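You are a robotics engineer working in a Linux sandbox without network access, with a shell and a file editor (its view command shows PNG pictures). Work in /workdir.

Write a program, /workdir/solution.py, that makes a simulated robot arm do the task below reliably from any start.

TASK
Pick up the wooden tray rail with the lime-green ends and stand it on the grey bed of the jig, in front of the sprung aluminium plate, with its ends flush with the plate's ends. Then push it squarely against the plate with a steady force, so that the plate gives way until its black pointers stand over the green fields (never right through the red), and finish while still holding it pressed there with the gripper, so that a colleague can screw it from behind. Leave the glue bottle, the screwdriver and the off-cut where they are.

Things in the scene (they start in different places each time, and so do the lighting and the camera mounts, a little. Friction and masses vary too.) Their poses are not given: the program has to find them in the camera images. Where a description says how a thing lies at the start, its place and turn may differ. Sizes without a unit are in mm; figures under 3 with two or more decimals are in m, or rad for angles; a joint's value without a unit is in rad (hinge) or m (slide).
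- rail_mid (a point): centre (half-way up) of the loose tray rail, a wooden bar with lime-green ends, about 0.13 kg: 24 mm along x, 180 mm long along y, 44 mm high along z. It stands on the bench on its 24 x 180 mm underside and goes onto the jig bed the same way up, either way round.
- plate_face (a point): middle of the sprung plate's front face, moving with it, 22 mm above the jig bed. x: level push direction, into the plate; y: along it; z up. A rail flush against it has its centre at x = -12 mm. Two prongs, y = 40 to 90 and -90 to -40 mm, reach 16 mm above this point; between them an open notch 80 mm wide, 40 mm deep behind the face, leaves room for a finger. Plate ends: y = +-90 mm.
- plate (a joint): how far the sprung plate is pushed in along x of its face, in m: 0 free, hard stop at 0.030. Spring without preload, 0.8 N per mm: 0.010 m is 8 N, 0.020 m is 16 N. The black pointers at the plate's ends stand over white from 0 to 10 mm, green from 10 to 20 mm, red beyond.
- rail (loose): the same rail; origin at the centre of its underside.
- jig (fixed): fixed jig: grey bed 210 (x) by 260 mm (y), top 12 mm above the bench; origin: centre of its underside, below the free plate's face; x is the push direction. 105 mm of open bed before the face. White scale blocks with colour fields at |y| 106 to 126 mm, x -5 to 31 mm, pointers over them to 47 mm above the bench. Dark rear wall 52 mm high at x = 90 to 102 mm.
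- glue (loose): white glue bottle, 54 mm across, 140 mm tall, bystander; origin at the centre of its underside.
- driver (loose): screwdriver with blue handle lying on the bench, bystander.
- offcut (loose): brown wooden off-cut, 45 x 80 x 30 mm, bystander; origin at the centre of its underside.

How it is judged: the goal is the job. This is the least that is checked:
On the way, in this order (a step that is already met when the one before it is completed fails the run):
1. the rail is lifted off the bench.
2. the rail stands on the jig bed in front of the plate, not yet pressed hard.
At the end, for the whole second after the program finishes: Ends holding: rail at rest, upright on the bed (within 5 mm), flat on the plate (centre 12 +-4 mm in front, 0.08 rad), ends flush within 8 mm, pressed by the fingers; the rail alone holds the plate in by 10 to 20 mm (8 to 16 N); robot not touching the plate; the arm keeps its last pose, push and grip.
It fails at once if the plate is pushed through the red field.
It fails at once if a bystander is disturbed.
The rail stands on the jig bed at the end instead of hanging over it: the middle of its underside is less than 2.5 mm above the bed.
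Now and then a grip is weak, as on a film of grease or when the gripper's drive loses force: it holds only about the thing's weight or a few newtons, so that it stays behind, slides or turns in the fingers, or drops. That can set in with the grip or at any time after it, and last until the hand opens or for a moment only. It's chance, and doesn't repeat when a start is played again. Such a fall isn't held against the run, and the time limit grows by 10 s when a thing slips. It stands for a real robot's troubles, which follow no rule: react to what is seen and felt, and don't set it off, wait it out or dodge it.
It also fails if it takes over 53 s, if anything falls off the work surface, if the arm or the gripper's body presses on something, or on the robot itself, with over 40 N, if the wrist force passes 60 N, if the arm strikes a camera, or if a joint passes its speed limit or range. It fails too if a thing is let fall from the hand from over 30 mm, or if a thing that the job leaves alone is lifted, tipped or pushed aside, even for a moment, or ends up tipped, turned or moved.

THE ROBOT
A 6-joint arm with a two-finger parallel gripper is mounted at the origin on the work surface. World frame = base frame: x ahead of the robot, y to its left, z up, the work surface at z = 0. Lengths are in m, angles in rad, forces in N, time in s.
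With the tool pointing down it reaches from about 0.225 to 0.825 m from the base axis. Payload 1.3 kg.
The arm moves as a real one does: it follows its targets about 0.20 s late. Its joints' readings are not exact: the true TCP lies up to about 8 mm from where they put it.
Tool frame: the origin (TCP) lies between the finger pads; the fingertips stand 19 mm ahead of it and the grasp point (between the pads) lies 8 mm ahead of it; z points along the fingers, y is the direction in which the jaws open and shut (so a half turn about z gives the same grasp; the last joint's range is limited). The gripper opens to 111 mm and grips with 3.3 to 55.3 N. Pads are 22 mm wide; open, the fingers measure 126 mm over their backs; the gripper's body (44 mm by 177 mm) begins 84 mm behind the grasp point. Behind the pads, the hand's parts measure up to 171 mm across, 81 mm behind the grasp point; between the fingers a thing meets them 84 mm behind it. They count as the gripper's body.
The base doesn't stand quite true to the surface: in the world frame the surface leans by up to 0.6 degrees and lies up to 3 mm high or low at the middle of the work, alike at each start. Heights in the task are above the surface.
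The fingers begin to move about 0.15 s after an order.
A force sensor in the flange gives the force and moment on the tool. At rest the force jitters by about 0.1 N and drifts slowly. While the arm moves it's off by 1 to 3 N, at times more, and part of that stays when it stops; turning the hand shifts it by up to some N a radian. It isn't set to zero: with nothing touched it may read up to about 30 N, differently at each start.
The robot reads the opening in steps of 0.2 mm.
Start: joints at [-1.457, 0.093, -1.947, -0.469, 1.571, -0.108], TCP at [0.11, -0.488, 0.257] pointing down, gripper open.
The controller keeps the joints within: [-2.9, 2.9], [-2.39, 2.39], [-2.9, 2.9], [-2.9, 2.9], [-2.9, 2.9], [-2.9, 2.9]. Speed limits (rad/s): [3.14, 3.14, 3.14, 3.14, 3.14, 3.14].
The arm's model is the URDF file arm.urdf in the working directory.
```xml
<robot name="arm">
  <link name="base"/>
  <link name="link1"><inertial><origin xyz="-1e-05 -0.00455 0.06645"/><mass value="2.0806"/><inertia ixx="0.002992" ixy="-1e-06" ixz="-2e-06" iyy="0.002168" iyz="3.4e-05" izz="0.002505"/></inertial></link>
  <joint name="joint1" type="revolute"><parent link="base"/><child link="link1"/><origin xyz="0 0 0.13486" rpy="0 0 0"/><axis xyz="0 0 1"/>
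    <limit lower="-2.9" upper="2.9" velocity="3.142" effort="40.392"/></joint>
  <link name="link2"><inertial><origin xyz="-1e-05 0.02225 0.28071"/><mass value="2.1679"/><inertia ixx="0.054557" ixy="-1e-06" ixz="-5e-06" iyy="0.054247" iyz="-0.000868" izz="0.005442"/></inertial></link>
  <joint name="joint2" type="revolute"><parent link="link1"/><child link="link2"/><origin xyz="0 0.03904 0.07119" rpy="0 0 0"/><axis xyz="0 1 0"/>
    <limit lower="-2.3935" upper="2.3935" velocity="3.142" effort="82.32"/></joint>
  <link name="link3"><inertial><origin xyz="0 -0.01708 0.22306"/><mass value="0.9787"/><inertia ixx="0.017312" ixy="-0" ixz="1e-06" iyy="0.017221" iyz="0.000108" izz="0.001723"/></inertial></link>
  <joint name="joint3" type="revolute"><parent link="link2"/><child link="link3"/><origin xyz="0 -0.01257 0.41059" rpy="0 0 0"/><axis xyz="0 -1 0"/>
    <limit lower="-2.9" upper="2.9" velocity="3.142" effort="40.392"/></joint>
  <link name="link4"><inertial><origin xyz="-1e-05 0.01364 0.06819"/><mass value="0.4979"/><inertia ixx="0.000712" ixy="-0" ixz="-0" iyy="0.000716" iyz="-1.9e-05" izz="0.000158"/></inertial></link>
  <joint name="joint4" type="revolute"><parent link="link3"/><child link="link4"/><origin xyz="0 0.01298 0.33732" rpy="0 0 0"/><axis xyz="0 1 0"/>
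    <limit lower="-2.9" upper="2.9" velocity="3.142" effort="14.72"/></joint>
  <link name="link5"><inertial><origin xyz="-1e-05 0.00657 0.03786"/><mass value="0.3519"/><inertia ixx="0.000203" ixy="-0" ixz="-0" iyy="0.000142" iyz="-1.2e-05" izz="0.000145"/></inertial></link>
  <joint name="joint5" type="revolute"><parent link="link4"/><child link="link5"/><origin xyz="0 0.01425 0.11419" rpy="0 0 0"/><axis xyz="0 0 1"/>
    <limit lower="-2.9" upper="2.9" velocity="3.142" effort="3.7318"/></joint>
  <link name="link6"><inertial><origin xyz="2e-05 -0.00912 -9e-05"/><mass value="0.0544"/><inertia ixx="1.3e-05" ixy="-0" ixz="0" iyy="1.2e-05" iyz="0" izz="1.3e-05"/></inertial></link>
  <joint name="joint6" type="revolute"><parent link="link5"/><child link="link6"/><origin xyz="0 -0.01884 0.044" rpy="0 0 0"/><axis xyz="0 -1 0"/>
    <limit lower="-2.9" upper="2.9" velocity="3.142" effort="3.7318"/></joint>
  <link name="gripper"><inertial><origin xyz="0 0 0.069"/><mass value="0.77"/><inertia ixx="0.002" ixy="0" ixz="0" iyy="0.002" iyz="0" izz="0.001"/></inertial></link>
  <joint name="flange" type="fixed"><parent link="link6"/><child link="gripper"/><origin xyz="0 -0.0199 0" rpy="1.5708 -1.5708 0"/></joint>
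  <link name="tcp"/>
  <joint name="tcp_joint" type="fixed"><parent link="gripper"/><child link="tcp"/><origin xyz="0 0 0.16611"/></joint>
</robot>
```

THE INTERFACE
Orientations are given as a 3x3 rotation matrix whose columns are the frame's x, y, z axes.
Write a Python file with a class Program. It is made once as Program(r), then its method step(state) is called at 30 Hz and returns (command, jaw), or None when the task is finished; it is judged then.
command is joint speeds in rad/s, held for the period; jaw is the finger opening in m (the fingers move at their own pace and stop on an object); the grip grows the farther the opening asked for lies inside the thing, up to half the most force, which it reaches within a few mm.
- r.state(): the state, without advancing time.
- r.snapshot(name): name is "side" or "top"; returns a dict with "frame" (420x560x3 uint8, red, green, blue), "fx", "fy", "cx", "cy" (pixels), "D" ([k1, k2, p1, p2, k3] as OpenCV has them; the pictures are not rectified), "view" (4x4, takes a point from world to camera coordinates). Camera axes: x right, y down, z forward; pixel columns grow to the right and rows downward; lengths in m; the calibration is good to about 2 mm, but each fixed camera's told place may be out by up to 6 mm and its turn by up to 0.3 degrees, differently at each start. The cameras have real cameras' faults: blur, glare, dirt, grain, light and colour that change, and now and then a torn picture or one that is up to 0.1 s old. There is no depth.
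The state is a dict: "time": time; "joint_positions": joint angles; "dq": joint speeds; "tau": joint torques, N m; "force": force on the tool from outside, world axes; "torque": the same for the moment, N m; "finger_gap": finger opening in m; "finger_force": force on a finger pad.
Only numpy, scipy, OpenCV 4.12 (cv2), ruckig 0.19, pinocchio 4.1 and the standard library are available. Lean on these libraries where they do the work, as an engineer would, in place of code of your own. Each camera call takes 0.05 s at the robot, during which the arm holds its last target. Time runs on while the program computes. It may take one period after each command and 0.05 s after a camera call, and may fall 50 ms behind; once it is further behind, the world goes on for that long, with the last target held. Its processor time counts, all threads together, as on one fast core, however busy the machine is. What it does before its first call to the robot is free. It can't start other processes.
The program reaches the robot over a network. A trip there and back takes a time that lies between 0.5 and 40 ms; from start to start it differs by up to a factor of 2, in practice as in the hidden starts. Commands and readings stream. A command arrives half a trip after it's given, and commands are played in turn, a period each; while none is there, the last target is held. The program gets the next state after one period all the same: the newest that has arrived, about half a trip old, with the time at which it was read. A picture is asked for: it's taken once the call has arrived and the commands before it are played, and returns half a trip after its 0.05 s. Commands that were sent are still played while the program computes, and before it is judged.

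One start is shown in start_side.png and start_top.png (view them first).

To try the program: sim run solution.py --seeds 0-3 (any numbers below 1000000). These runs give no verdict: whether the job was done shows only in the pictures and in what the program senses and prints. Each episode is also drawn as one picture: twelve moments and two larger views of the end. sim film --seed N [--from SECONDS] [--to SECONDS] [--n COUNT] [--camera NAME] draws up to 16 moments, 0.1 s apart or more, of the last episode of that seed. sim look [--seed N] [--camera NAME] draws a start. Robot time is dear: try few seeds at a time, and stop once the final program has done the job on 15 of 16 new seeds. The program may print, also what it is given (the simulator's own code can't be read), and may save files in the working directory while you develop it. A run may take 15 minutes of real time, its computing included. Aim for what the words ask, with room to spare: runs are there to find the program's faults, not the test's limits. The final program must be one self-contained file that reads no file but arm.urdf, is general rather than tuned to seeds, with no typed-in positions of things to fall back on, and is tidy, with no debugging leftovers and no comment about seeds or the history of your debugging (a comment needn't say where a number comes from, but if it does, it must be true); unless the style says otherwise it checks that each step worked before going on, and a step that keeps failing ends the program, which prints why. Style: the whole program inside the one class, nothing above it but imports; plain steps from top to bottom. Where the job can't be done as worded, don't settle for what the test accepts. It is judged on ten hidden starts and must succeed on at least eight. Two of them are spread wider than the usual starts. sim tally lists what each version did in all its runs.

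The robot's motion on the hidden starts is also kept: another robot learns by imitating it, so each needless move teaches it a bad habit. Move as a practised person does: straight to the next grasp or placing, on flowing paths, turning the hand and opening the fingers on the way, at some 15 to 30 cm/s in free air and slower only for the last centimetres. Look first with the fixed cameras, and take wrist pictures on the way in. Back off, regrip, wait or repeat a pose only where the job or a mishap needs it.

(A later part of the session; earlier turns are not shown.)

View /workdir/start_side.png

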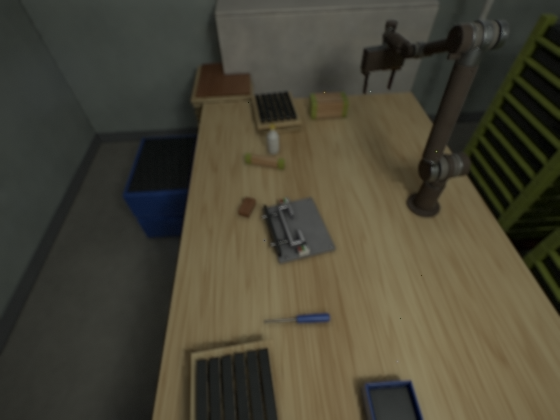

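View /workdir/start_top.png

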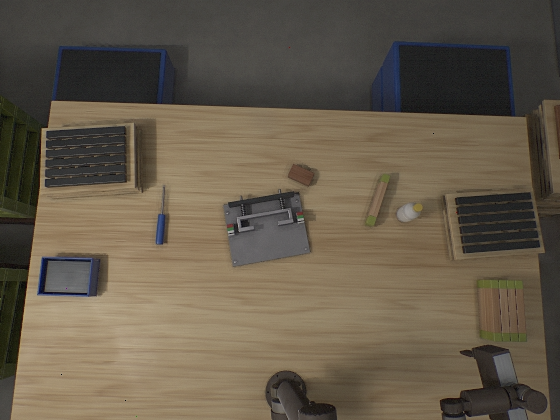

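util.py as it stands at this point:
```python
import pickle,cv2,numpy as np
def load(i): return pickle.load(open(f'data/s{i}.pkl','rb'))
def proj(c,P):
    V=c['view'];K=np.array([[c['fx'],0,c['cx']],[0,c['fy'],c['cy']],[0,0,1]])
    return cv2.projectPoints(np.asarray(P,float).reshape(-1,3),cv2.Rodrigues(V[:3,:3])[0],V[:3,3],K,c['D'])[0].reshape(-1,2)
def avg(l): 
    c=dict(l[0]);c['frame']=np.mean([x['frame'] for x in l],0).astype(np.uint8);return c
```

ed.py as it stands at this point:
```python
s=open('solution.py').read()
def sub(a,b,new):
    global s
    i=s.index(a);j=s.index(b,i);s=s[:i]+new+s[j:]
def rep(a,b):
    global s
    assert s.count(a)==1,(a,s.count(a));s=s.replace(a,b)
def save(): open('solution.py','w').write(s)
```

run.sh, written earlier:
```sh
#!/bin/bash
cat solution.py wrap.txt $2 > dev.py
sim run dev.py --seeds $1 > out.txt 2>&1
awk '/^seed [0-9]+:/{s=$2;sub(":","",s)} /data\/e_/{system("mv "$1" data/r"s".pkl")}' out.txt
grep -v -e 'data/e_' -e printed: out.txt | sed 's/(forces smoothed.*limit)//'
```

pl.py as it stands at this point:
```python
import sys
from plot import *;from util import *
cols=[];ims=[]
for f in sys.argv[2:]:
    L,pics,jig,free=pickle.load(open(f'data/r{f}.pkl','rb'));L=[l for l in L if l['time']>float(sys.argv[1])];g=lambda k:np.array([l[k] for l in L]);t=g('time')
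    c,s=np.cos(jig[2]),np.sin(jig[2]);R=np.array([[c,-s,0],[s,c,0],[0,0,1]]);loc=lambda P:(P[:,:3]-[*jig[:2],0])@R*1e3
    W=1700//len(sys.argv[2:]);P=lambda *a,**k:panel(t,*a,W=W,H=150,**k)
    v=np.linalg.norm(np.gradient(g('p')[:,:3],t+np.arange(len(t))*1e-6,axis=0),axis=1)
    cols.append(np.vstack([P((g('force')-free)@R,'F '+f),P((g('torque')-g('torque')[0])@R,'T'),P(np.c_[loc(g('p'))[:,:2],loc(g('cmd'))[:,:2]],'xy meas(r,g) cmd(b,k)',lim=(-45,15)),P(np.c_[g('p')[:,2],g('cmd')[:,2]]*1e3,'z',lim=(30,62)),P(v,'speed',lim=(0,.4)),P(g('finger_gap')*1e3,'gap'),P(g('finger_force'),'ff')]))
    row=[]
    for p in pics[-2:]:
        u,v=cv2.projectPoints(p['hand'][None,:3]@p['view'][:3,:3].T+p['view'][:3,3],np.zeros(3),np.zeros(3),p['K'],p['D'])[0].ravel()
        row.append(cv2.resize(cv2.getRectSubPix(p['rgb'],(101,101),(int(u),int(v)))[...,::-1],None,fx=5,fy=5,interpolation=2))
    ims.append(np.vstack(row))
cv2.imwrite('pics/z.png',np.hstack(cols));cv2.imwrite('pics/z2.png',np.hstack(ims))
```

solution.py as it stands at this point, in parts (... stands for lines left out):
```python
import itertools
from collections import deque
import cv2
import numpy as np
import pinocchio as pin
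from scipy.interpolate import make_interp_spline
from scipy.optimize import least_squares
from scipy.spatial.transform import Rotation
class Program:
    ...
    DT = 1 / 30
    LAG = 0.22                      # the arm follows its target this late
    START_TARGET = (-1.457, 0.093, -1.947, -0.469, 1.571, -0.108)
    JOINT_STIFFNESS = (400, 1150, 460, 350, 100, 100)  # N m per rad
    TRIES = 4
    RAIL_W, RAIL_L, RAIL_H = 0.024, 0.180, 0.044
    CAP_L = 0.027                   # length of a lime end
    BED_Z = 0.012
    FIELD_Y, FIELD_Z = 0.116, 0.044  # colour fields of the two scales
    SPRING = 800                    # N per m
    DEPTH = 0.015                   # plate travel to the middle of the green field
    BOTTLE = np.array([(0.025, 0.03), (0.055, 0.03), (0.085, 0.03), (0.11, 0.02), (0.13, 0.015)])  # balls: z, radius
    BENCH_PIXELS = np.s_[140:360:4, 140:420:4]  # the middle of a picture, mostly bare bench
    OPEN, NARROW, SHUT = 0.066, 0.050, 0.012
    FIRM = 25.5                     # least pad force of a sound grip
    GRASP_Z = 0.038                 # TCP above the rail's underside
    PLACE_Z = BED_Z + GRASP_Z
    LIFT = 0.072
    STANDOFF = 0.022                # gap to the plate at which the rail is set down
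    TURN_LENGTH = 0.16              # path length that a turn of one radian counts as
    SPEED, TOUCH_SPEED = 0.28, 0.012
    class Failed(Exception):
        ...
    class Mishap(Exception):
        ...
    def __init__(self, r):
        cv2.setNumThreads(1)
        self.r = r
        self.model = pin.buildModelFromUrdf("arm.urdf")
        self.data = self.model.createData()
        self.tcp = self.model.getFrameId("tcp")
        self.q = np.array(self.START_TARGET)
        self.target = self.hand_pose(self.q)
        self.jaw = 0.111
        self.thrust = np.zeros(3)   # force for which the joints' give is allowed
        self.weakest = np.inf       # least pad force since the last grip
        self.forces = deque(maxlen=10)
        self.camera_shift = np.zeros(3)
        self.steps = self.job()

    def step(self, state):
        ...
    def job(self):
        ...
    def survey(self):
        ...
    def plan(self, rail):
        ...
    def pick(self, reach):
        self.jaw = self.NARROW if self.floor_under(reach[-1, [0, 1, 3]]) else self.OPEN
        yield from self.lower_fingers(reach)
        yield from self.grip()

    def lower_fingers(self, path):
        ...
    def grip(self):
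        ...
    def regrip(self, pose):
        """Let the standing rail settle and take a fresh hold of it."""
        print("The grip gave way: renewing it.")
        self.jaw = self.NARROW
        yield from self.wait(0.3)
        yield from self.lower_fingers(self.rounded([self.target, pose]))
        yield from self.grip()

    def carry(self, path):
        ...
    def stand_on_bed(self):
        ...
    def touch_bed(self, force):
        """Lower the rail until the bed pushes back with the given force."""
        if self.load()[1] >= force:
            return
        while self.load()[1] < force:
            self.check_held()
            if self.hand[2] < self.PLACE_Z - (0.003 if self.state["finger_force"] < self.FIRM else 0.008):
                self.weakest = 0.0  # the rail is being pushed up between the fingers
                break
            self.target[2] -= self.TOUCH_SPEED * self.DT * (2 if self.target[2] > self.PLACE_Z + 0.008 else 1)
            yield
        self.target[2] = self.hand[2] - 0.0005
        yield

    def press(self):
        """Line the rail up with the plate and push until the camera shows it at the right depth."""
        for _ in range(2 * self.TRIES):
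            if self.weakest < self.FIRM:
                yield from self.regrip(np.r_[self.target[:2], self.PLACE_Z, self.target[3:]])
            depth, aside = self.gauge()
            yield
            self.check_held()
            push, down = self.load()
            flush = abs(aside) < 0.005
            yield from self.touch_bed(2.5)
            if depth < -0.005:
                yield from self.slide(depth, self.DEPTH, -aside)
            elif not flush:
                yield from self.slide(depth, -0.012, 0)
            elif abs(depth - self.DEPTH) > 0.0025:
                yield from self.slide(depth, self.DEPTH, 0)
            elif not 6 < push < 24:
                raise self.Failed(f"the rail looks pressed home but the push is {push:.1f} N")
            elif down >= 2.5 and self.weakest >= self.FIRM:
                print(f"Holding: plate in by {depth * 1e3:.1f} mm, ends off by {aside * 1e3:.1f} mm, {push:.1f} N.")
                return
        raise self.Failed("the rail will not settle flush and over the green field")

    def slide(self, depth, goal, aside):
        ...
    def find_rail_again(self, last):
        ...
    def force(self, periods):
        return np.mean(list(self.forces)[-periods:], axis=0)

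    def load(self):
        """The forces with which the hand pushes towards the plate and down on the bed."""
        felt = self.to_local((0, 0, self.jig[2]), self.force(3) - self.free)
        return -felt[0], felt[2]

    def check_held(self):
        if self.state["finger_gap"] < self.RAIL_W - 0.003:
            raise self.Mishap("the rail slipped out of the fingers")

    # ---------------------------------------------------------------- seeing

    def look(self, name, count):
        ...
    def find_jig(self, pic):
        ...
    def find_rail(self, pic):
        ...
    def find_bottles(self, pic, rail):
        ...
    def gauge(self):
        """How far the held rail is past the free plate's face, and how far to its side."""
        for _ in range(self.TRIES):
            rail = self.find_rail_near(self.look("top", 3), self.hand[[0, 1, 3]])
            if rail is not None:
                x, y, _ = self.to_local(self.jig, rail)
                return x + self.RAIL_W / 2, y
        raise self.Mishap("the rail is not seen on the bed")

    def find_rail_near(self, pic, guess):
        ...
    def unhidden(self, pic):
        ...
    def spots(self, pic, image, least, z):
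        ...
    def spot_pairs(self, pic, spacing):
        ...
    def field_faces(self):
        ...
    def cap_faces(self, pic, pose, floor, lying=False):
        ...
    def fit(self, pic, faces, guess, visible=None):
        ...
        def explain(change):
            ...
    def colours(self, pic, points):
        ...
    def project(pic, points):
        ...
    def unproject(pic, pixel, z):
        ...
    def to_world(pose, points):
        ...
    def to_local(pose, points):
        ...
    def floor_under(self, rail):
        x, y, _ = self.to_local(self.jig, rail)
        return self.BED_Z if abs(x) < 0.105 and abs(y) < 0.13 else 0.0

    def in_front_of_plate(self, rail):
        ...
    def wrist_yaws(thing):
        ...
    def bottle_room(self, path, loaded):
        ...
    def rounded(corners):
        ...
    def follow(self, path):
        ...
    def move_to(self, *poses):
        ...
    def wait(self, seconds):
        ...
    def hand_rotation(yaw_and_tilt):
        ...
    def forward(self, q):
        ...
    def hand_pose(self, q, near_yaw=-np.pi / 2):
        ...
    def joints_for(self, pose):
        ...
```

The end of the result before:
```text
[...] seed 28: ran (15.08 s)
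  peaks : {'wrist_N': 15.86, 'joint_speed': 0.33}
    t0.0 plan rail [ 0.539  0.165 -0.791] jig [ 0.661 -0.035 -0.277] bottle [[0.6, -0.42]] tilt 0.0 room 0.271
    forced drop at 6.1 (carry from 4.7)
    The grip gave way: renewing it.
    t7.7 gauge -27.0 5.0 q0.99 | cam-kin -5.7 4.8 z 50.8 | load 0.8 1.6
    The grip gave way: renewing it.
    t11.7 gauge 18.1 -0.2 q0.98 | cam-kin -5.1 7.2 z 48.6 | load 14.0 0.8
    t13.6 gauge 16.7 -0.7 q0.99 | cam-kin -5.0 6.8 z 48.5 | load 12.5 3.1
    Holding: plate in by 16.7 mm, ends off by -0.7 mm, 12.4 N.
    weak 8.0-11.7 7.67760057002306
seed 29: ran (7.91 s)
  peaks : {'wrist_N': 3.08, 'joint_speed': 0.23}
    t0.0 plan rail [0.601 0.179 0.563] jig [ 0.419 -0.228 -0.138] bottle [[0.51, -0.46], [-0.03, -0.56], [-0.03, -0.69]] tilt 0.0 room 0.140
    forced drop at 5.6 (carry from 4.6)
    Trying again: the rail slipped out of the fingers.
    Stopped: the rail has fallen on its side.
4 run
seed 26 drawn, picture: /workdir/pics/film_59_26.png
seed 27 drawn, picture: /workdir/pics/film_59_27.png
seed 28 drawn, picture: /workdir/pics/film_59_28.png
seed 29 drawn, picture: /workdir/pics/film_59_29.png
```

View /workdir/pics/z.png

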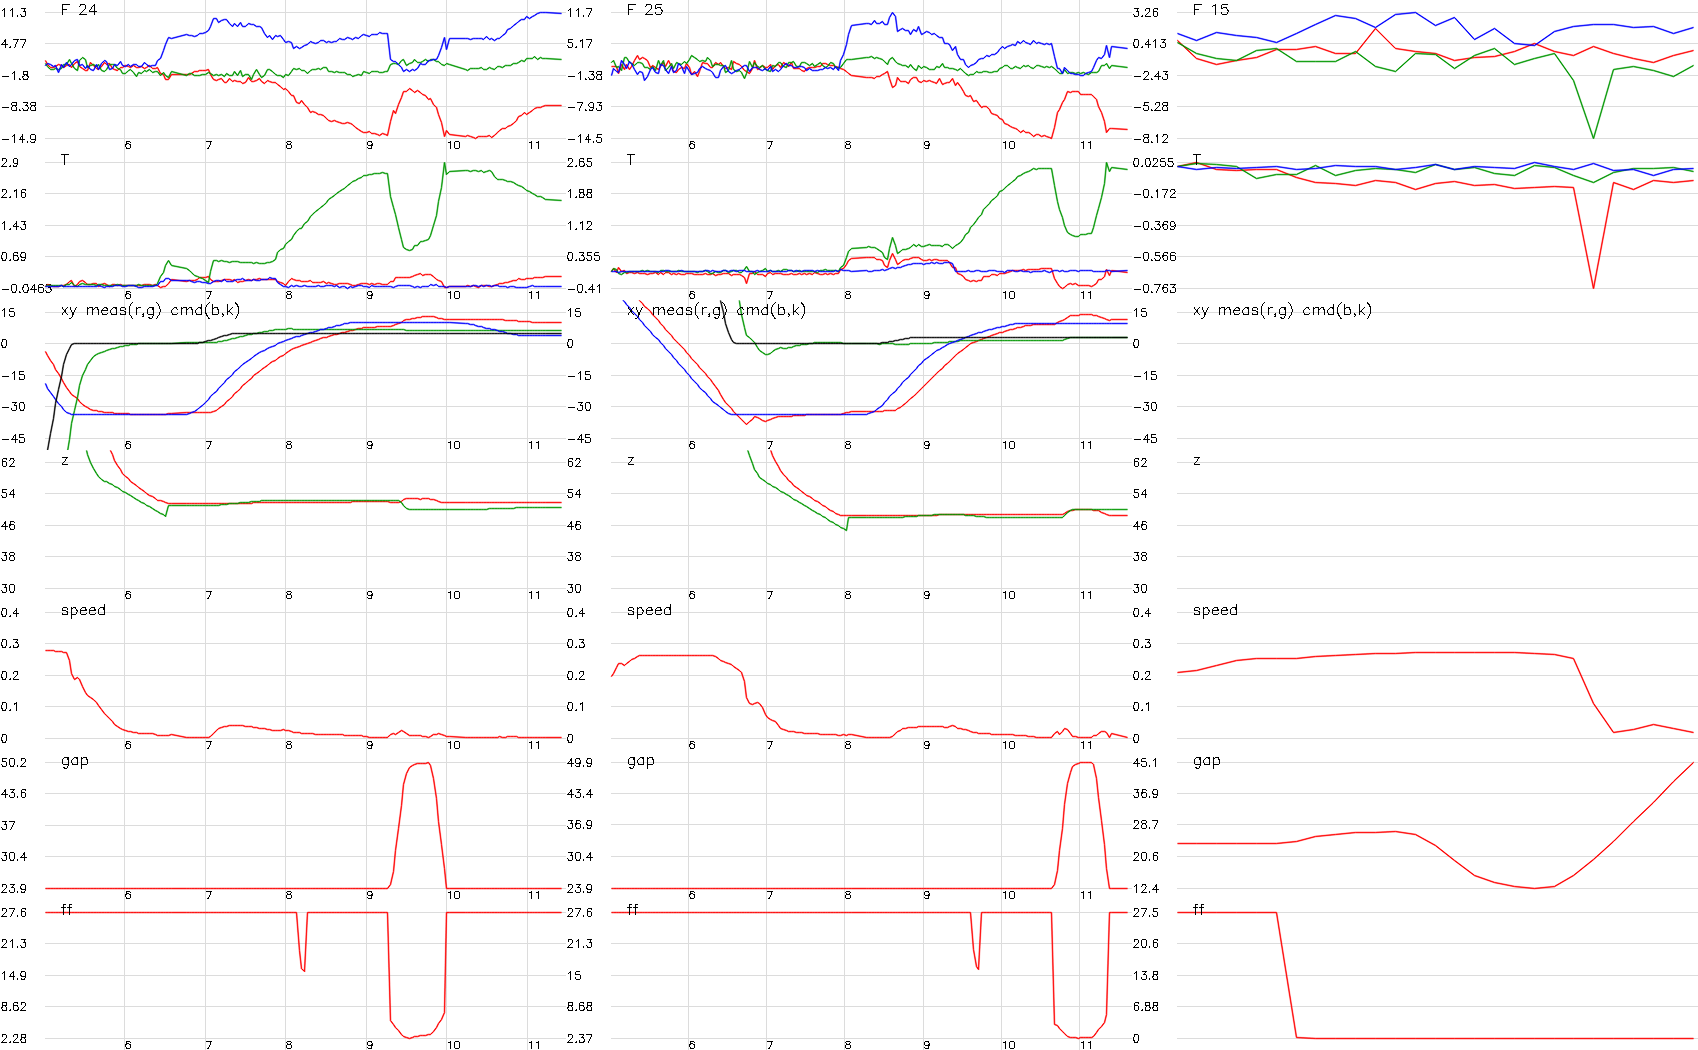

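```bash
cd /workdir; python3 - <<'E'
from util import *
cv2.imwrite('pics/z2.png',np.hstack([cv2.resize(pickle.load(open(f'data/r{s}.pkl','rb'))[1][-1]['rgb'][150:330,190:400,::-1],None,fx=2,fy=2,interpolation=2) for s in (15,26,27,29)]))
E
sim film --seed 27 --from 4.5 --to 7.2 --n 12 | grep -o '/workdir.*png' | xargs -I{} cp {} pics/z3.png
```

View /workdir/pics/z2.png

View /workdir/pics/z3.png

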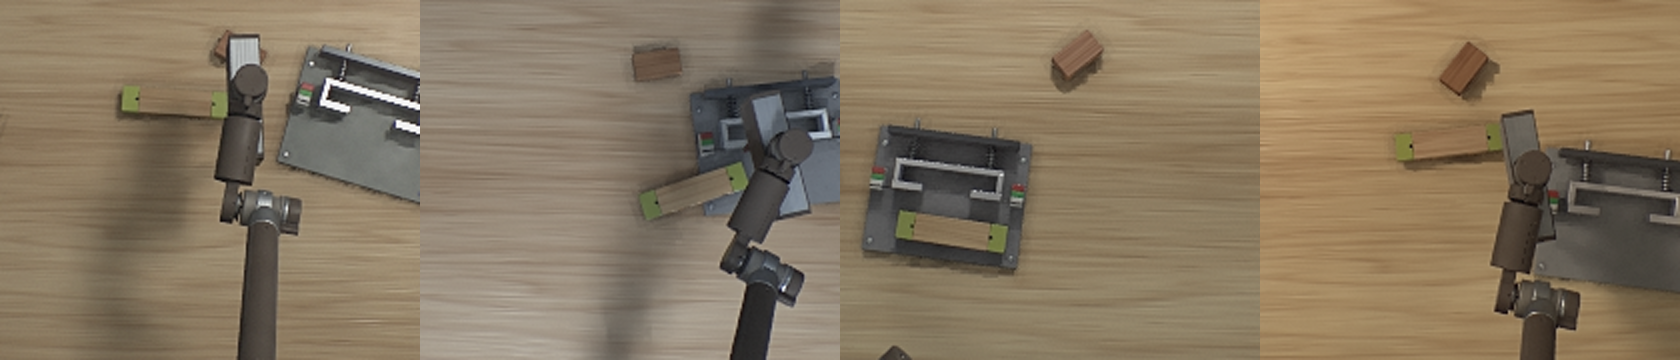

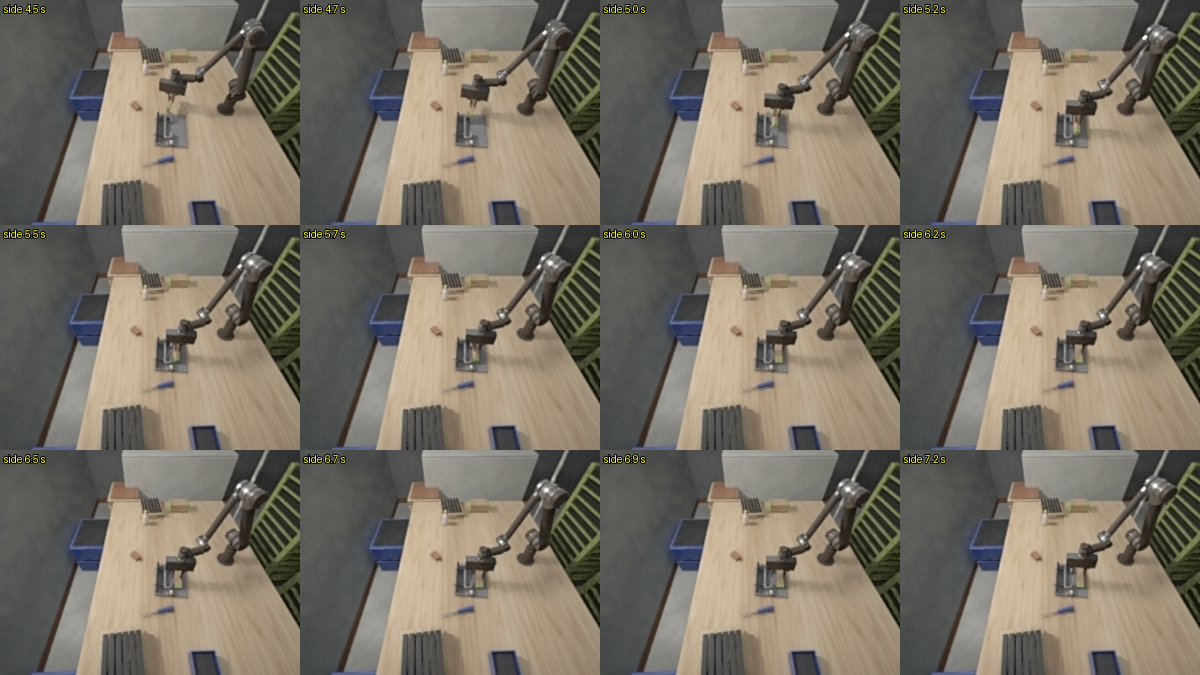

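```bash
cd /workdir; python3 - <<'E'
from util import *
np.set_printoptions(precision=1,suppress=True,linewidth=200)
L,_,jig,free=pickle.load(open('data/r27.pkl','rb'))
for l in L[::2]:
    if 4.6<l['time']<6.7: print('%.2f'%l['time'],l['p'][:3]*1e3,l['cmd'][:3]*1e3,l['force']-free,'%.1f %.1f %.0f'%(l['finger_gap']*1e3,l['finger_force'],l['jaw']*1e3))
E
```

```text
4.61 [427.1  10.4 106.6] [418.1  78.6 110. ] [-0.  -0.4 -2.4] 23.9 27.5 12
4.67 [424.7  29.4 106.7] [415.5  96.8 110. ] [ 0.8 -1.5 -2.4] 23.9 27.5 12
4.74 [422.3  47.4 106.8] [412.9 114.6 109.9] [ 0.2 -2.1 -2.4] 23.9 27.5 12
4.81 [420.4  65.6 107.4] [410.6 131.  109. ] [ 0.1 -0.  -0.1] 25.9 0.0 12
4.88 [416.6  82.  106.7] [408.4 146.  107. ] [-0.1  0.9  0.9] 26.7 2.7 12
4.94 [413.4  98.7 107.1] [406.5 159.1 103.4] [ 0.1 -0.9  1.5] 27.0 0.2 12
5.01 [409.8 115.6 106.2] [405.  169.8  97.4] [ 0.5  0.1 -0.1] 24.5 26.7 12
5.08 [406.4 132.3 103.9] [404.1 175.9  88.5] [ 0.2 -0.9 -0.9] 24.3 26.6 12
5.14 [403.8 149.3 100.7] [404.  176.7  78.2] [-1.1  2.3 -2.1] 24.3 26.6 12
5.21 [403.1 157.7  95.3] [404.  176.7  76.6] [ 0.1 -0.2 -0.5] 24.3 26.6 12
5.28 [402.3 165.6  88.5] [404.  176.7  75. ] [-0.2  2.7 -2.4] 24.3 26.6 12
5.34 [403.1 168.9  83.6] [404.  176.7  73.4] [ 0.5 -0.4 -2.3] 24.3 26.6 12
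5.41 [404.  171.7  80.3] [404.  176.7  71.8] [-0.3 -0.3 -1. ] 24.3 26.6 12
5.47 [405.  172.6  77.9] [404.  176.7  70.2] [-0.8 -0.  -0.1] 24.3 26.6 12
5.54 [407.4 172.8  77.6] [404.  176.7  68.6] [-2.1 -0.5  8.2] 24.3 27.0 12
5.61 [409.2 173.4  77.5] [404.  176.7  77. ] [-2.3 -1.1 14.1] 24.3 27.3 50
5.67 [410.  173.7  77.5] [404.  176.7  77. ] [-1.7 -0.8 12.6] 24.5 27.5 50
5.74 [409.9 173.7  77.5] [404.  176.7  77. ] [-0.3 -0.1 11.3] 24.5 27.8 50
5.81 [406.9 173.5  75.2] [404.  176.7  77. ] [ 0.7 -1.2  1.6] 27.8 0.4 50
5.88 [404.3 173.4  73.3] [404.  176.7  77. ] [-0.4  0.3 -0.7] 36.7 0.0 50
5.94 [404.5 174.6  74.4] [404.  176.7  75. ] [ 1.3 -0.5  1.8] 45.7 0.0 50
6.01 [402.8 176.8  73.7] [404.  176.7  70.4] [-0.9  0.7 -1.9] 49.1 0.0 50
6.08 [403.2 176.8  74.3] [404.  176.7  63.3] [-0.2 -0.1  0.7] 49.7 0.0 50
6.14 [403.5 177.7  74.4] [404.  176.7  57.2] [-1.  -0.4  0.5] 49.9 0.0 50
6.21 [406.  178.7  73.1] [404.  176.7  53.5] [ 1.2 -0.5  0.7] 49.9 0.0 50
6.28 [404.7 178.1  67. ] [404.  176.7  51.4] [-0.3  0.   0.4] 49.9 0.0 50
6.34 [404.8 178.1  62.5] [404.  176.7  50.1] [-6.1 -2.7 20.9] 49.9 12.9 50
6.41 [408.8 179.5  63. ] [404.  176.7  62.8] [-4.4 -1.5 22.1] 49.9 11.2 66
6.47 [410.  179.8  63.2] [404.  176.7  62.8] [-3.2 -1.6 20.9] 49.9 10.3 66
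6.54 [409.8 179.3  63.3] [404.  176.7  62.8] [ 2.9  1.2 10.4] 50.6 5.1 66
6.61 [408.2 177.9  63. ] [404.  176.7  62.8] [2.6 0.6 9.8] 57.5 5.1 66
6.67 [407.4 176.6  62.8] [404.  176.7  64.8] [1.9 0.6 6.6] 63.9 3.5 66
```

```bash
cd /workdir; python3 - <<'E'
from ed import *
rep('''        self.jaw = self.NARROW
        yield from self.wait(0.3)
        yield from self.lower_fingers(self.rounded([self.target, pose]))
''','''        if self.target[2] > pose[2] + 0.01:     # held by its top edge: guide it while sliding down
            self.jaw = self.RAIL_W + 0.003
            yield from self.wait(0.2)
            yield from self.lower_fingers(self.rounded([self.target, pose]))
        self.jaw = self.NARROW
        yield from self.wait(0.3)
        yield from self.lower_fingers(self.rounded([self.target, pose]))
''')
rep('''            if self.weakest < self.FIRM:
                yield from self.regrip(np.r_[self.target[:2], self.PLACE_Z, self.target[3:]])
''','''            if not self.holds_firmly():
                self.thrust *= 0.6      # the unloaded arm would spring too far ahead
                yield from self.regrip(np.r_[self.target[:2], self.PLACE_Z, self.target[3:]])
''')
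rep("down >= 2.5 and self.weakest >= self.FIRM","down >= 2.5 and self.holds_firmly()")
rep('''                self.weakest = 0.0  # the rail is being pushed up between the fingers
                break
''','''                break               # the rail is being pushed up between the fingers
''')
rep('''    def check_held''','''    def holds_firmly(self):
        """Whether the rail on the bed is gripped with full force and has not ridden up in the fingers."""
        return self.state["finger_force"] >= self.FIRM and self.hand[2] > self.PLACE_Z - 0.007

    def check_held''')
rep("        self.steps = self.job()","        self.jig = self.bottles = None\n        self.lying = False          # whether the rail was last seen on its side\n        self.free = np.zeros(3)     # force reading just before the rail meets the bed\n        self.steps = self.job()")
save()
E
sed 's/+.22/+.16/' drop.txt > sag.txt; ./run.sh 27 drop.txt; ./run.sh 30-31 sag.txt; sed -n 80,275p solution.py
```

```text
seed 27: ran (15.63 s)
  peaks : {'wrist_N': 16.84, 'joint_speed': 0.32}
    t0.0 plan rail [ 0.443 -0.092 -0.418] jig [ 0.438  0.173 -0.104] bottle [[0.61, -0.45]] tilt 0.0 room 0.279
    forced drop at 4.6 (carry from 3.6)
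    The grip gave way: renewing it.
    t7.2 gauge -26.2 -17.0 q0.99 | cam-kin -3.8 -17.9 z 50.1 | load 0.2 0.5
    The grip gave way: renewing it.
    t11.3 gauge 17.0 -3.0 q0.99 | cam-kin -4.1 -18.7 z 48.9 | load 12.8 -0.5
    t12.4 gauge 18.3 -1.8 q0.99 | cam-kin -4.3 -18.7 z 45.7 | load 16.5 4.2
    t13.4 gauge 15.4 -1.7 q0.99 | cam-kin -4.4 -18.7 z 45.4 | load 10.2 1.2
    t14.1 gauge 15.6 -1.7 q0.99 | cam-kin -4.1 -18.7 z 45.3 | load 13.1 5.0
    Holding: plate in by 15.6 mm, ends off by -1.7 mm, 12.8 N.
    weak 5.9-11.2 8.28776702284813
1 run
seed 30: ran (15.98 s)
  peaks : {'wrist_N': 14.05, 'joint_speed': 0.34}
    t0.0 plan rail [ 0.45   0.286 -0.683] jig [ 0.435 -0.224  0.057] bottle [[0.53, -0.45], [-0.03, -0.56]] tilt 0.0 room 0.137
    forced drop at 6.4 (carry from 5.0)
    Trying again: the rail slipped out of the fingers.
    t7.2 plan rail [ 0.417 -0.018 -0.259] jig [ 0.435 -0.224  0.057] bottle [[0.53, -0.45], [-0.03, -0.56]] tilt 0.0 room 0.151
    t12.1 gauge -23.9 0.3 q0.92 | cam-kin -2.6 0.9 z 46.6 | load 1.0 4.7
    t14.5 gauge 13.0 1.4 q0.94 | cam-kin -4.2 1.6 z 45.8 | load 12.3 6.6
    Holding: plate in by 13.0 mm, ends off by 1.4 mm, 12.3 N.
seed 31: ran (17.18 s)
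  peaks : {'wrist_N': 13.7, 'joint_speed': 0.29}
    t0.0 plan rail [ 0.573 -0.285  0.707] jig [ 0.583  0.235 -0.018] bottle [[0.51, -0.45]] tilt 0.0 room 0.061
    forced drop at 3.8 (carry from 3.5)
    Trying again: the rail slipped out of the fingers.
    t7.1 plan rail [ 0.563 -0.286  0.748] jig [ 0.583  0.235 -0.018] bottle [[0.51, -0.45]] tilt 0.0 room 0.058
    t13.4 gauge -20.8 -2.9 q0.97 | cam-kin -1.0 -3.3 z 52.9 | load 1.6 5.4
    t15.7 gauge 14.8 1.4 q0.98 | cam-kin -0.9 -3.7 z 53.0 | load 14.3 4.4
    Holding: plate in by 14.8 mm, ends off by 1.4 mm, 14.2 N.
2 run
        speeds = (self.joints_for(self.target) - self.q) / self.DT
        speeds /= max(1.0, np.abs(speeds).max() / 2.4)
        self.q = self.q + speeds * self.DT
        return speeds, self.jaw

    # ---------------------------------------------------------------- the job

    def job(self):
        rail = self.survey()
        for tries_left in reversed(range(self.TRIES)):
            try:
                reach, carry = self.plan(rail)
                yield from self.pick(reach)
                yield from self.carry(carry)
                yield from self.stand_on_bed()
                yield from self.press()
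                return
            except self.Mishap as what:
                if not tries_left:
                    raise self.Failed(f"{what}, after {self.TRIES} tries")
                print(f"Trying again: {what}.")
                rail = yield from self.find_rail_again(rail)

    def survey(self):
        """Find the jig, the bottle and the rail before moving."""
        for _ in range(self.TRIES):
            top = self.look("top", 3)
            self.jig = self.find_jig(top)
            rail = None if self.jig is None else self.find_rail(top)
            if rail is not None:
                break
        else:
            raise self.Failed("cannot see the " + ("jig" if self.jig is None else "rail"))
        self.bottles = self.find_bottles(top, rail)

        # Both cameras are a little out of place: meet half-way between them.
        side = self.look("side", 1)
        other, quality, _ = self.fit(side, self.cap_faces(side, rail, 0.0), rail)
        if quality > 0.7 and np.linalg.norm(other[:2] - rail[:2]) < 0.025:
            self.camera_shift[:2] = (other[:2] - rail[:2]) / 2
        self.jig += self.camera_shift
        self.bottles += self.camera_shift[:2]
        return rail + self.camera_shift

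    def plan(self, rail):
        """The plainest paths to the rail and on to the bed that keep clear of the bottle."""
        floor = self.floor_under(rail)
        spot = self.to_world(self.jig, (-self.RAIL_W / 2 - self.STANDOFF, 0, self.PLACE_Z))
        up = np.array([0, 0, 1.0, 0, 0])
        turns = [(a, b) for a in self.wrist_yaws(rail) for b in self.wrist_yaws(self.jig)]
        turns.sort(key=lambda t: abs(t[0] - self.target[3]) + 2 * abs(t[1] - t[0]))
        options = []
        for lift, tilt, hover, (yaw, bed_yaw) in itertools.product(
                (self.LIFT, 0.17), (0, 0.3, -0.3, 0.5, -0.5, 0.7, -0.7), (0.09, 0.17), turns[:2]):
            grasp = np.r_[rail[:2], floor + self.GRASP_Z, yaw, tilt]
            place = np.r_[spot, bed_yaw, tilt]
            corners = [self.target, grasp]
            if np.abs((grasp - self.target) * (1, 1, 0, 0.1, 0.1)).max() > 0.015:
                rise = max(0, grasp[2] + hover - self.target[2])
                corners[1:1] = [self.target + rise * up, grasp + hover * up]
            reach = self.rounded(corners)
            if floor and self.in_front_of_plate(rail):
                lift = 0.03
            carry = self.rounded([grasp, grasp + (lift - floor) * up,
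                                  place + (lift - self.BED_Z) * up, place + 0.007 * up])
            room = min(self.bottle_room(reach, False), self.bottle_room(carry, True))
            if room > 0.022:
                return reach, carry
            options.append((room - 0.00005 * len(options), reach, carry))
        room, reach, carry = max(options, key=lambda option: option[0])
        if room < 0:
            raise self.Failed("the glue bottle is in the way")
        return reach, carry

    def pick(self, reach):
        self.jaw = self.NARROW if self.floor_under(reach[-1, [0, 1, 3]]) else self.OPEN
        yield from self.lower_fingers(reach)
        yield from self.grip()

    def lower_fingers(self, path):
        free = self.force(10)
        for _ in itertools.chain(self.follow(path), self.wait(0.07)):
            if self.hand[2] > 0.1:
                free = self.force(10)
            elif self.force(2)[2] - free[2] > 10:
                raise self.Mishap("the fingers came down on something")
            yield

    def grip(self):
        self.jaw = self.SHUT
        for _ in self.wait(1.2):
            yield
            if self.state["finger_force"] > 3 and abs(self.state["finger_gap"] - self.RAIL_W) < 0.002:
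                yield
                self.weakest = np.inf
                return
        if abs(self.state["finger_gap"] - self.RAIL_H) < 0.002:
            raise self.Failed("the rail has fallen on its side")
        raise self.Mishap("the fingers did not close on the rail")

    def regrip(self, pose):
        """Let the standing rail settle and take a fresh hold of it."""
        print("The grip gave way: renewing it.")
        if self.target[2] > pose[2] + 0.01:     # held by its top edge: guide it while sliding down
            self.jaw = self.RAIL_W + 0.003
            yield from self.wait(0.2)
            yield from self.lower_fingers(self.rounded([self.target, pose]))
        self.jaw = self.NARROW
        yield from self.wait(0.3)
        yield from self.lower_fingers(self.rounded([self.target, pose]))
        yield from self.grip()

    def carry(self, path):
        """Carry the rail to just above the bed; if the grip fades on lifting, put it back and grip anew."""
        for _ in range(self.TRIES):
            for _ in self.follow(path):
                self.check_held()
                gone, left = np.linalg.norm((path[[0, -1]] - self.target)[:, :3], axis=1)
                if self.weakest < self.FIRM and gone < min(0.022, left):
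                    break
                if self.weakest < self.FIRM and left < 0.026 and np.allclose(self.target[:2], path[-1, :2], atol=0.002):
                    return          # the rail may hang low: feel for the bed from here
                yield
            else:
                return
            yield from self.move_to(path[0])
            yield from self.wait(0.1)
            yield from self.regrip(path[0])
        raise self.Failed("the grip stays weak")

    def stand_on_bed(self):
        """Set the rail down; if it may have shifted in the fingers, seat it and grip anew."""
        self.free = self.force(10)
        yield from self.touch_bed(4)
        if abs(self.hand[2] - self.PLACE_Z) > 0.006 or self.weakest < self.FIRM:
            yield from self.regrip(np.r_[self.target[:2], self.PLACE_Z, self.target[3:]])

    def touch_bed(self, force):
        """Lower the rail until the bed pushes back with the given force."""
        if self.load()[1] >= force:
            return
        while self.load()[1] < force:
            self.check_held()
            if self.hand[2] < self.PLACE_Z - (0.003 if self.state["finger_force"] < self.FIRM else 0.008):
                break               # the rail is being pushed up between the fingers
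            self.target[2] -= self.TOUCH_SPEED * self.DT * (2 if self.target[2] > self.PLACE_Z + 0.008 else 1)
            yield
        self.target[2] = self.hand[2] - 0.0005
        yield

    def press(self):
        """Line the rail up with the plate and push until the camera shows it at the right depth."""
        for _ in range(2 * self.TRIES):
            if not self.holds_firmly():
                self.thrust *= 0.6      # the unloaded arm would spring too far ahead
                yield from self.regrip(np.r_[self.target[:2], self.PLACE_Z, self.target[3:]])
            depth, aside = self.gauge()
            yield
            self.check_held()
            push, down = self.load()
            flush = abs(aside) < 0.005
            yield from self.touch_bed(2.5)
            if depth < -0.005:
                yield from self.slide(depth, self.DEPTH, -aside)
            elif not flush:
                yield from self.slide(depth, -0.012, 0)
            elif abs(depth - self.DEPTH) > 0.0025:
                yield from self.slide(depth, self.DEPTH, 0)
            elif not 6 < push < 24:
                raise self.Failed(f"the rail looks pressed home but the push is {push:.1f} N")
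            elif down >= 2.5 and self.holds_firmly():
                print(f"Holding: plate in by {depth * 1e3:.1f} mm, ends off by {aside * 1e3:.1f} mm, {push:.1f} N.")
                return
        raise self.Failed("the rail will not settle flush and over the green field")

    def slide(self, depth, goal, aside):
        """Slide the rail to a depth, leaning lightly on the bed; the sideways part is done before the plate."""
        origin, begun, thrust = self.target.copy(), self.hand.copy(), np.linalg.norm(self.thrust)
        ahead, across = self.to_world((0, 0, self.jig[2]), np.eye(3)[:2])
        sign, length = np.sign(goal - depth), abs(goal - depth)
        sent = speed = rise = 0.0
        while sent < length + 0.006:
            left = length - sign * (self.hand - begun)[:3] @ ahead - speed * self.LAG
            push, down = self.load()
            if left < 0 or sign * push > 24:
                break
            self.check_held()
            speed = min(speed + 0.15 * self.DT, np.interp(left, (0.002, 0.014, 0.024), (0.009, 0.018, 0.04)))
            sent += speed * self.DT
            if sent > min(0.012, length / 2):
                rise = np.clip(rise + 0.0005 * (down - 5) * self.DT, -0.004, 0.002)
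            share = min(1, sent / max(-depth - 0.004, 0.002))
            self.target[:3] = origin[:3] + sign * sent * ahead + aside * share ** 2 * (3 - 2 * share) * across
            self.target[2] += rise
            self.thrust = max(0, thrust + self.SPRING * (max(depth + sign * sent, 0) - max(depth, 0))) * ahead
            yield
```

```bash
cd /workdir; python3 - <<'E'
from ed import *
sub("    def press","    def slide",'''    def press(self):
        """Line the rail up with the plate and push until the camera shows it at the right depth."""
        for _ in range(3 * self.TRIES):
            depth, aside = self.gauge()
            yield
            self.check_held()
            push, down = self.load()
            if self.holds_firmly():
                yield from self.touch_bed(2.5)
            clear, flush, firm = depth < -0.005, abs(aside) < 0.005, self.holds_firmly()
            if clear and firm:
                yield from self.slide(depth, self.DEPTH, -aside)
            elif clear:
                yield from self.regrip(np.r_[self.target[:2], self.PLACE_Z, self.target[3:]])
            elif not (flush and firm):
                yield from self.slide(depth, -0.014, 0)
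            elif abs(depth - self.DEPTH) > 0.0025:
                yield from self.slide(depth, self.DEPTH, 0)
            elif not 6 < push < 24:
                raise self.Failed(f"the rail looks pressed home but the push is {push:.1f} N")
            elif down >= 2.5:
                print(f"Holding: plate in by {depth * 1e3:.1f} mm, ends off by {aside * 1e3:.1f} mm, {push:.1f} N.")
                return
        raise self.Failed("the rail will not settle flush and over the green field")

''')
rep('''                x, y, _ = self.to_local(self.jig, rail)
                return x +''','''                if abs(self.to_local(rail, self.hand[:3])[1]) > 0.02:
                    raise self.Mishap("the rail is held too far off its middle for the notch")
                x, y, _ = self.to_local(self.jig, rail)
                return x +''')
rep('''                if self.weakest < self.FIRM and gone < min(0.022, left):
                    break
                if self.weakest < self.FIRM and left''','''                faded = self.weakest < self.FIRM
                if faded and gone < min(0.022, left):
                    break
                if faded and left''')
save()
E
sed "s/if o and s.t0 and s.t0<st\['time'\]<s.t0+.2:/if s.t0 and s.jaw>.03: s.t0=0\n        if o and s.t0:/" falter.txt > f2.txt; ./run.sh 32 f2.txt; sim run solution.py --seeds 200-207 | sed 's/(forces smoothed.*limit)//' | grep -v printed
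```

```text
seed 32: ran (15.74 s)
  peaks : {'wrist_N': 15.58, 'joint_speed': 0.38}
    t0.0 plan rail [ 0.409 -0.207 -0.784] jig [ 0.558  0.096 -0.107] bottle [[0.56, -0.42]] tilt 0.0 room 0.144
    t6.2 gauge -24.4 0.3 q0.99 | cam-kin -4.2 -0.3 z 52.5 | load 1.0 5.6
    t8.8 gauge 14.3 0.1 q0.98 | cam-kin -4.8 0.0 z 52.8 | load 12.9 6.3
    t10.7 gauge -14.3 -1.1 q0.99 | cam-kin -4.5 0.1 z 52.8 | load -1.0 -0.6
    The grip gave way: renewing it.
    t11.9 gauge -12.0 -0.6 q0.99 | cam-kin -4.1 -0.7 z 53.5 | load 0.3 2.9
    t14.2 gauge 14.5 2.8 q0.99 | cam-kin -4.5 -0.5 z 53.6 | load 13.9 8.4
    Holding: plate in by 14.5 mm, ends off by 2.8 mm, 13.9 N.
    weak 7.9-11.1 16.152304261922836
1 run
seed 200: ran (11.42 s)
  peaks : {'wrist_N': 15.52, 'joint_speed': 0.22}
    Holding: plate in by 14.3 mm, ends off by -1.9 mm, 14.4 N.
seed 201: ran (12.5 s)
  peaks : {'wrist_N': 14.8, 'joint_speed': 0.24}
    Holding: plate in by 14.4 mm, ends off by -0.4 mm, 13.6 N.
seed 202: ran (11.3 s)
  peaks : {'wrist_N': 14.11, 'joint_speed': 0.24}
    Holding: plate in by 13.8 mm, ends off by -0.6 mm, 14.1 N.
seed 203: ran (12.32 s)
  peaks : {'wrist_N': 14.95, 'joint_speed': 0.31}
    Holding: plate in by 13.8 mm, ends off by -0.4 mm, 14.2 N.
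seed 204: ran (12.29 s)
  peaks : {'wrist_N': 16.23, 'joint_speed': 0.26}
    Holding: plate in by 14.3 mm, ends off by 0.4 mm, 14.8 N.
seed 205: ran (12.12 s)
  peaks : {'wrist_N': 15.25, 'joint_speed': 0.3}
    Holding: plate in by 14.5 mm, ends off by -2.9 mm, 14.5 N.
seed 206: ran (12.16 s)
  peaks : {'wrist_N': 16.16, 'joint_speed': 0.46}
    Holding: plate in by 15.3 mm, ends off by 3.1 mm, 15.6 N.
seed 207: ran (13.03 s)
  peaks : {'wrist_N': 13.85, 'joint_speed': 0.26}
    Holding: plate in by 14.2 mm, ends off by 0.2 mm, 13.3 N.
seed 200 drawn, picture: /workdir/pics/film_71_200.png
seed 201 drawn, picture: /workdir/pics/film_71_201.png
seed 202 drawn, picture: /workdir/pics/film_71_202.png
seed 203 drawn, picture: /workdir/pics/film_71_203.png
seed 204 drawn, picture: /workdir/pics/film_71_204.png
seed 205 drawn, picture: /workdir/pics/film_71_205.png
seed 206 drawn, picture: /workdir/pics/film_71_206.png
seed 207 drawn, picture: /workdir/pics/film_71_207.png
8 run
```

```bash
cd /workdir; sim run solution.py --seeds 208-215 | sed 's/(forces smoothed.*limit)//' | grep -v -e printed -e drawn; sim tally; python3 - <<'E'
import cv2,glob,numpy as np
T=[]
for s in range(200,216):
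    m=cv2.imread(glob.glob(f'pics/film_*_{s}.png')[0])[675:,:600];f=m.astype(np.float32)
    g=cv2.blur(np.float32((f[...,2]-f[...,0])<8),(81,71))[170:290,170:440];v,u=np.unravel_index(g.argmax(),g.shape)
    c=cv2.resize(cv2.getRectSubPix(m,(124,104),(int(u)+170,int(v)+165)),None,fx=3.5,fy=3.5,interpolation=2);cv2.putText(c,str(s),(4,20),0,.6,(0,0,255),2);T.append(c)
cv2.imwrite('pics/z.png',np.vstack([np.hstack(T[i:i+4]) for i in range(0,16,4)]))
E
```

View /workdir/pics/z.png

```text
seed 208: ran (12.47 s)
  peaks : {'wrist_N': 15.24, 'joint_speed': 0.23}
    Holding: plate in by 14.3 mm, ends off by 2.5 mm, 13.9 N.
seed 209: ran (10.76 s)
  peaks : {'wrist_N': 13.0, 'joint_speed': 0.48}
    Holding: plate in by 14.4 mm, ends off by 0.4 mm, 12.3 N.
seed 210: ran (10.93 s)
  peaks : {'wrist_N': 14.43, 'joint_speed': 0.24}
    Holding: plate in by 14.4 mm, ends off by 0.6 mm, 13.3 N.
seed 211: ran (18.72 s)
  peaks : {'wrist_N': 16.96, 'joint_speed': 0.3}
    The grip gave way: renewing it.
    Holding: plate in by 15.7 mm, ends off by -2.3 mm, 13.9 N.
seed 212: ran (10.45 s)
  peaks : {'wrist_N': 15.05, 'joint_speed': 0.41}
    Holding: plate in by 14.8 mm, ends off by 2.1 mm, 14.7 N.
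seed 213: ran (10.58 s)
  peaks : {'wrist_N': 14.01, 'joint_speed': 0.28}
    Holding: plate in by 14.4 mm, ends off by 2.8 mm, 14.2 N.
seed 214: ran (12.3 s)
  peaks : {'wrist_N': 15.55, 'joint_speed': 0.31}
    Holding: plate in by 14.2 mm, ends off by -1.7 mm, 14.7 N.
seed 215: ran (11.82 s)
  peaks : {'wrist_N': 13.1, 'joint_speed': 0.35}
    Holding: plate in by 14.6 mm, ends off by 0.2 mm, 12.2 N.
8 run
versions 1-1: 2 runs
version 2, grab.py: 24 runs, on seeds 0-23; peak wrist force 0 N, highest fall 0 mm, largest shift of a thing to be left alone 0 mm
version 3, exp1.py: 2 runs, on seeds 2-3; peak wrist force 29 N, highest fall 0 mm, largest shift of a thing to be left alone 0 mm
version 4, dev.py: 6 runs, on seeds 0-5; peak wrist force 21 N, highest fall 0 mm, largest shift of a thing to be left alone 0 mm
version 5, dev.py: 8 runs, on seeds 6-13; peak wrist force 15 N, highest fall 0 mm, largest shift of a thing to be left alone 0 mm
version 6, dev.py: 6 runs, on seeds 14-19; peak wrist force 29 N, highest fall 37 mm, largest shift of a thing to be left alone 0 mm
version 7, dev.py: 4 runs, on seeds 20-23; peak wrist force 17 N, highest fall 0 mm, largest shift of a thing to be left alone 0 mm
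version 8, dev.py: 2 runs, on seeds 24-25; peak wrist force 17 N, highest fall 0 mm, largest shift of a thing to be left alone 0 mm
version 9, dev.py: 5 runs, on seeds 15,26-29; peak wrist force 24 N, highest fall 52 mm, largest shift of a thing to be left alone 0 mm
version 10, dev.py: 1 runs, on seeds 27; peak wrist force 17 N, highest fall 10 mm, largest shift of a thing to be left alone 0 mm
version 11, dev.py: 2 runs, on seeds 30-31; peak wrist force 14 N, highest fall 37 mm, largest shift of a thing to be left alone 0 mm
version 12, dev.py: 1 runs, on seeds 32; peak wrist force 16 N, highest fall 0 mm, largest shift of a thing to be left alone 0 mm
version 13, solution.py as it stands: 16 runs, on seeds 200-215; peak wrist force 17 N, highest fall 0 mm, largest shift of a thing to be left alone 0 mm
```

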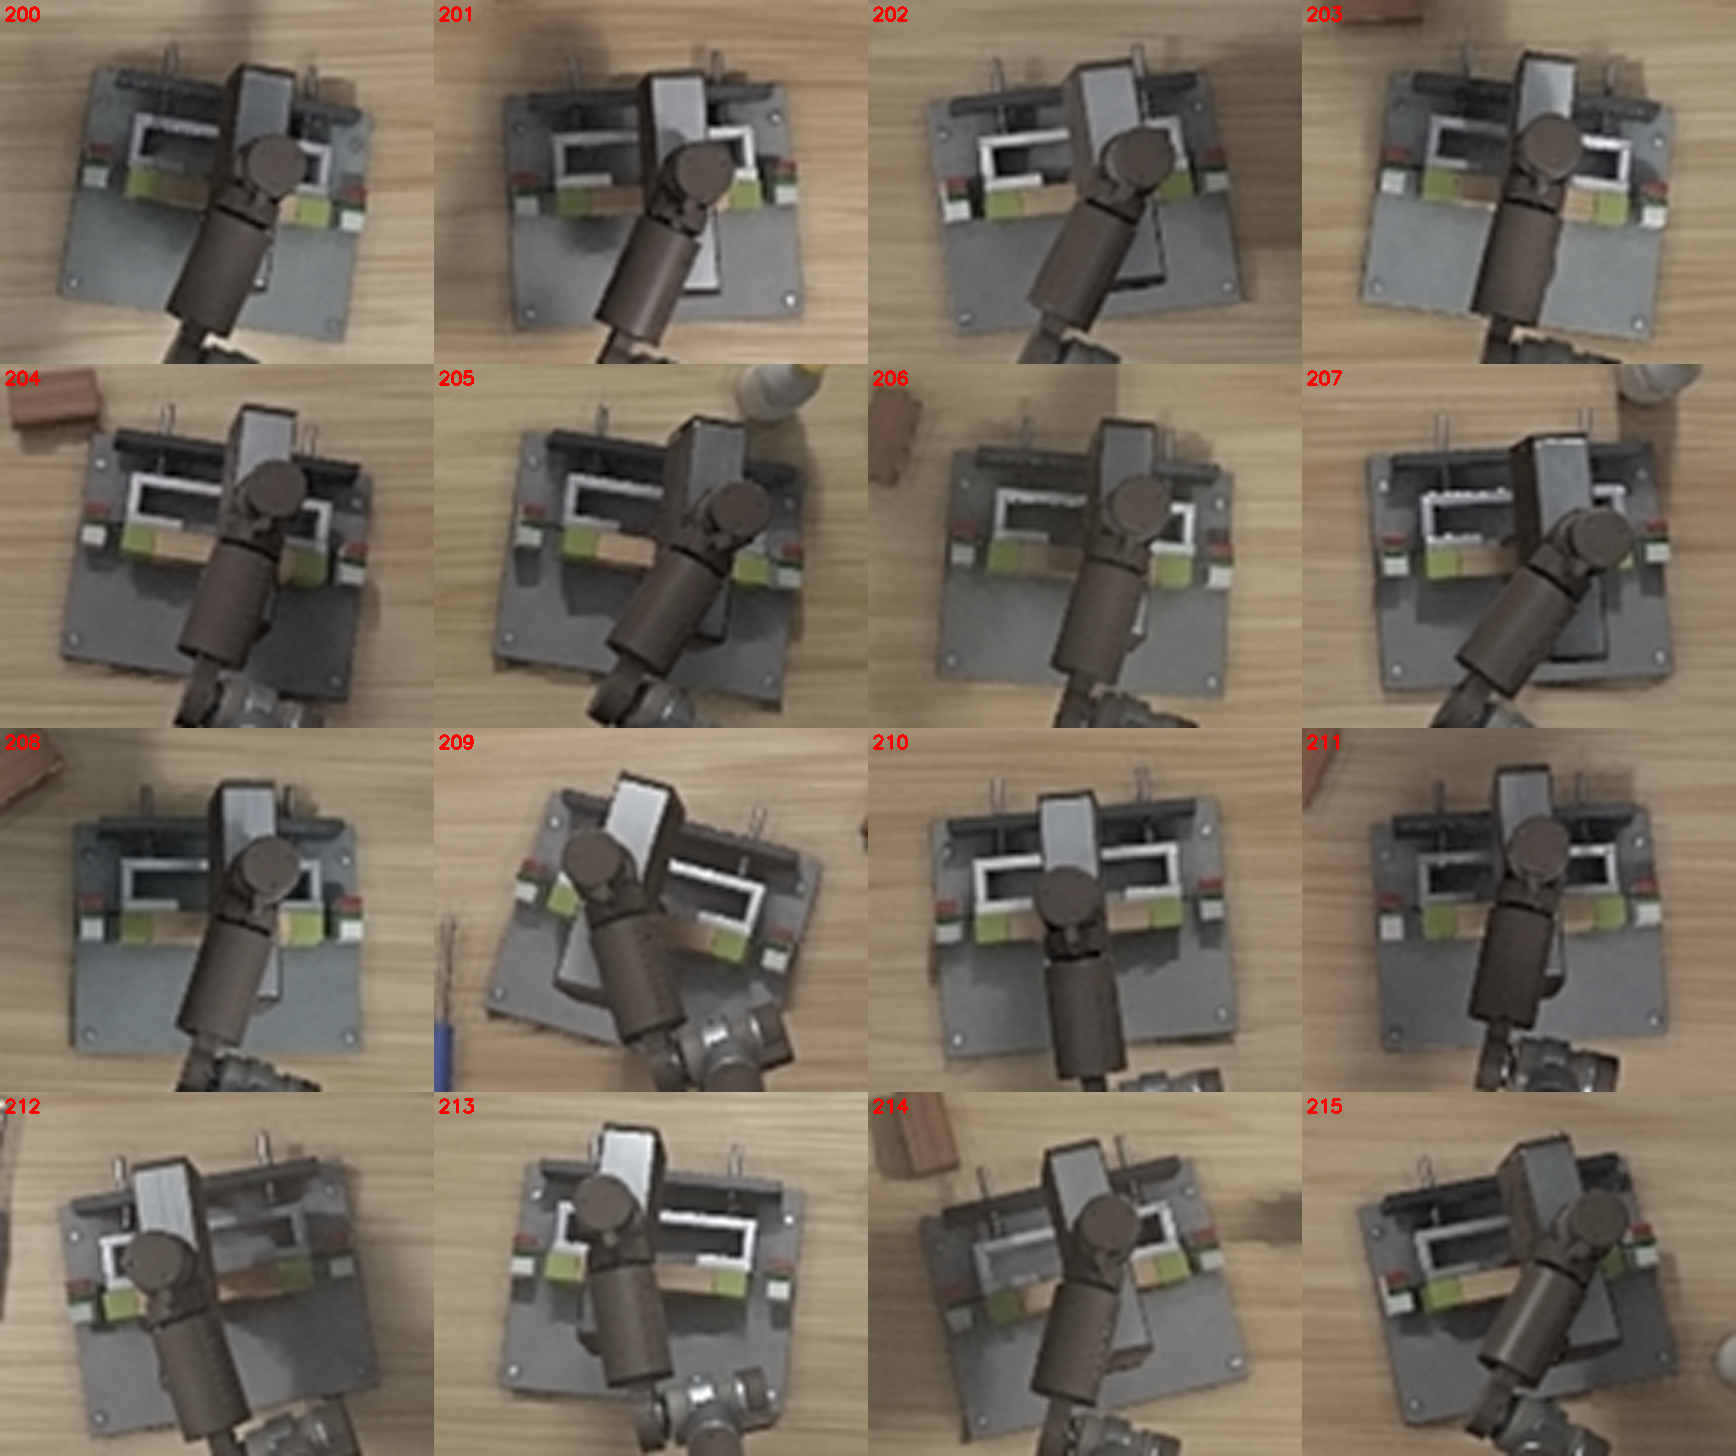

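```bash
cd /workdir; rm -rf data looks __pycache__ dev.py exp1.py grab.py mont.py per.py pl.py plot.py t[1-6].py util.py ed.py run.sh out.txt wrap.txt drop.txt sag.txt tilt.txt falter.txt f2.txt; grep -n -i -E 'seed|dbg|debug|todo|pickle|open\(' solution.py; grep -n '^[a-z]' solution.py; ls; sim tally | tail -1
```

```text
1:import itertools
2:from collections import deque
4:import cv2
5:import numpy as np
6:import pinocchio as pin
7:from scipy.interpolate import make_interp_spline
8:from scipy.optimize import least_squares
9:from scipy.spatial.transform import Rotation
12:class Program:
arm.urdf
pics
solution.py
start_side.png
start_top.png
version 13, solution.py as it stands: 16 runs, on seeds 200-215; peak wrist force 17 N, highest fall 0 mm, largest shift of a thing to be left alone 0 mm
```

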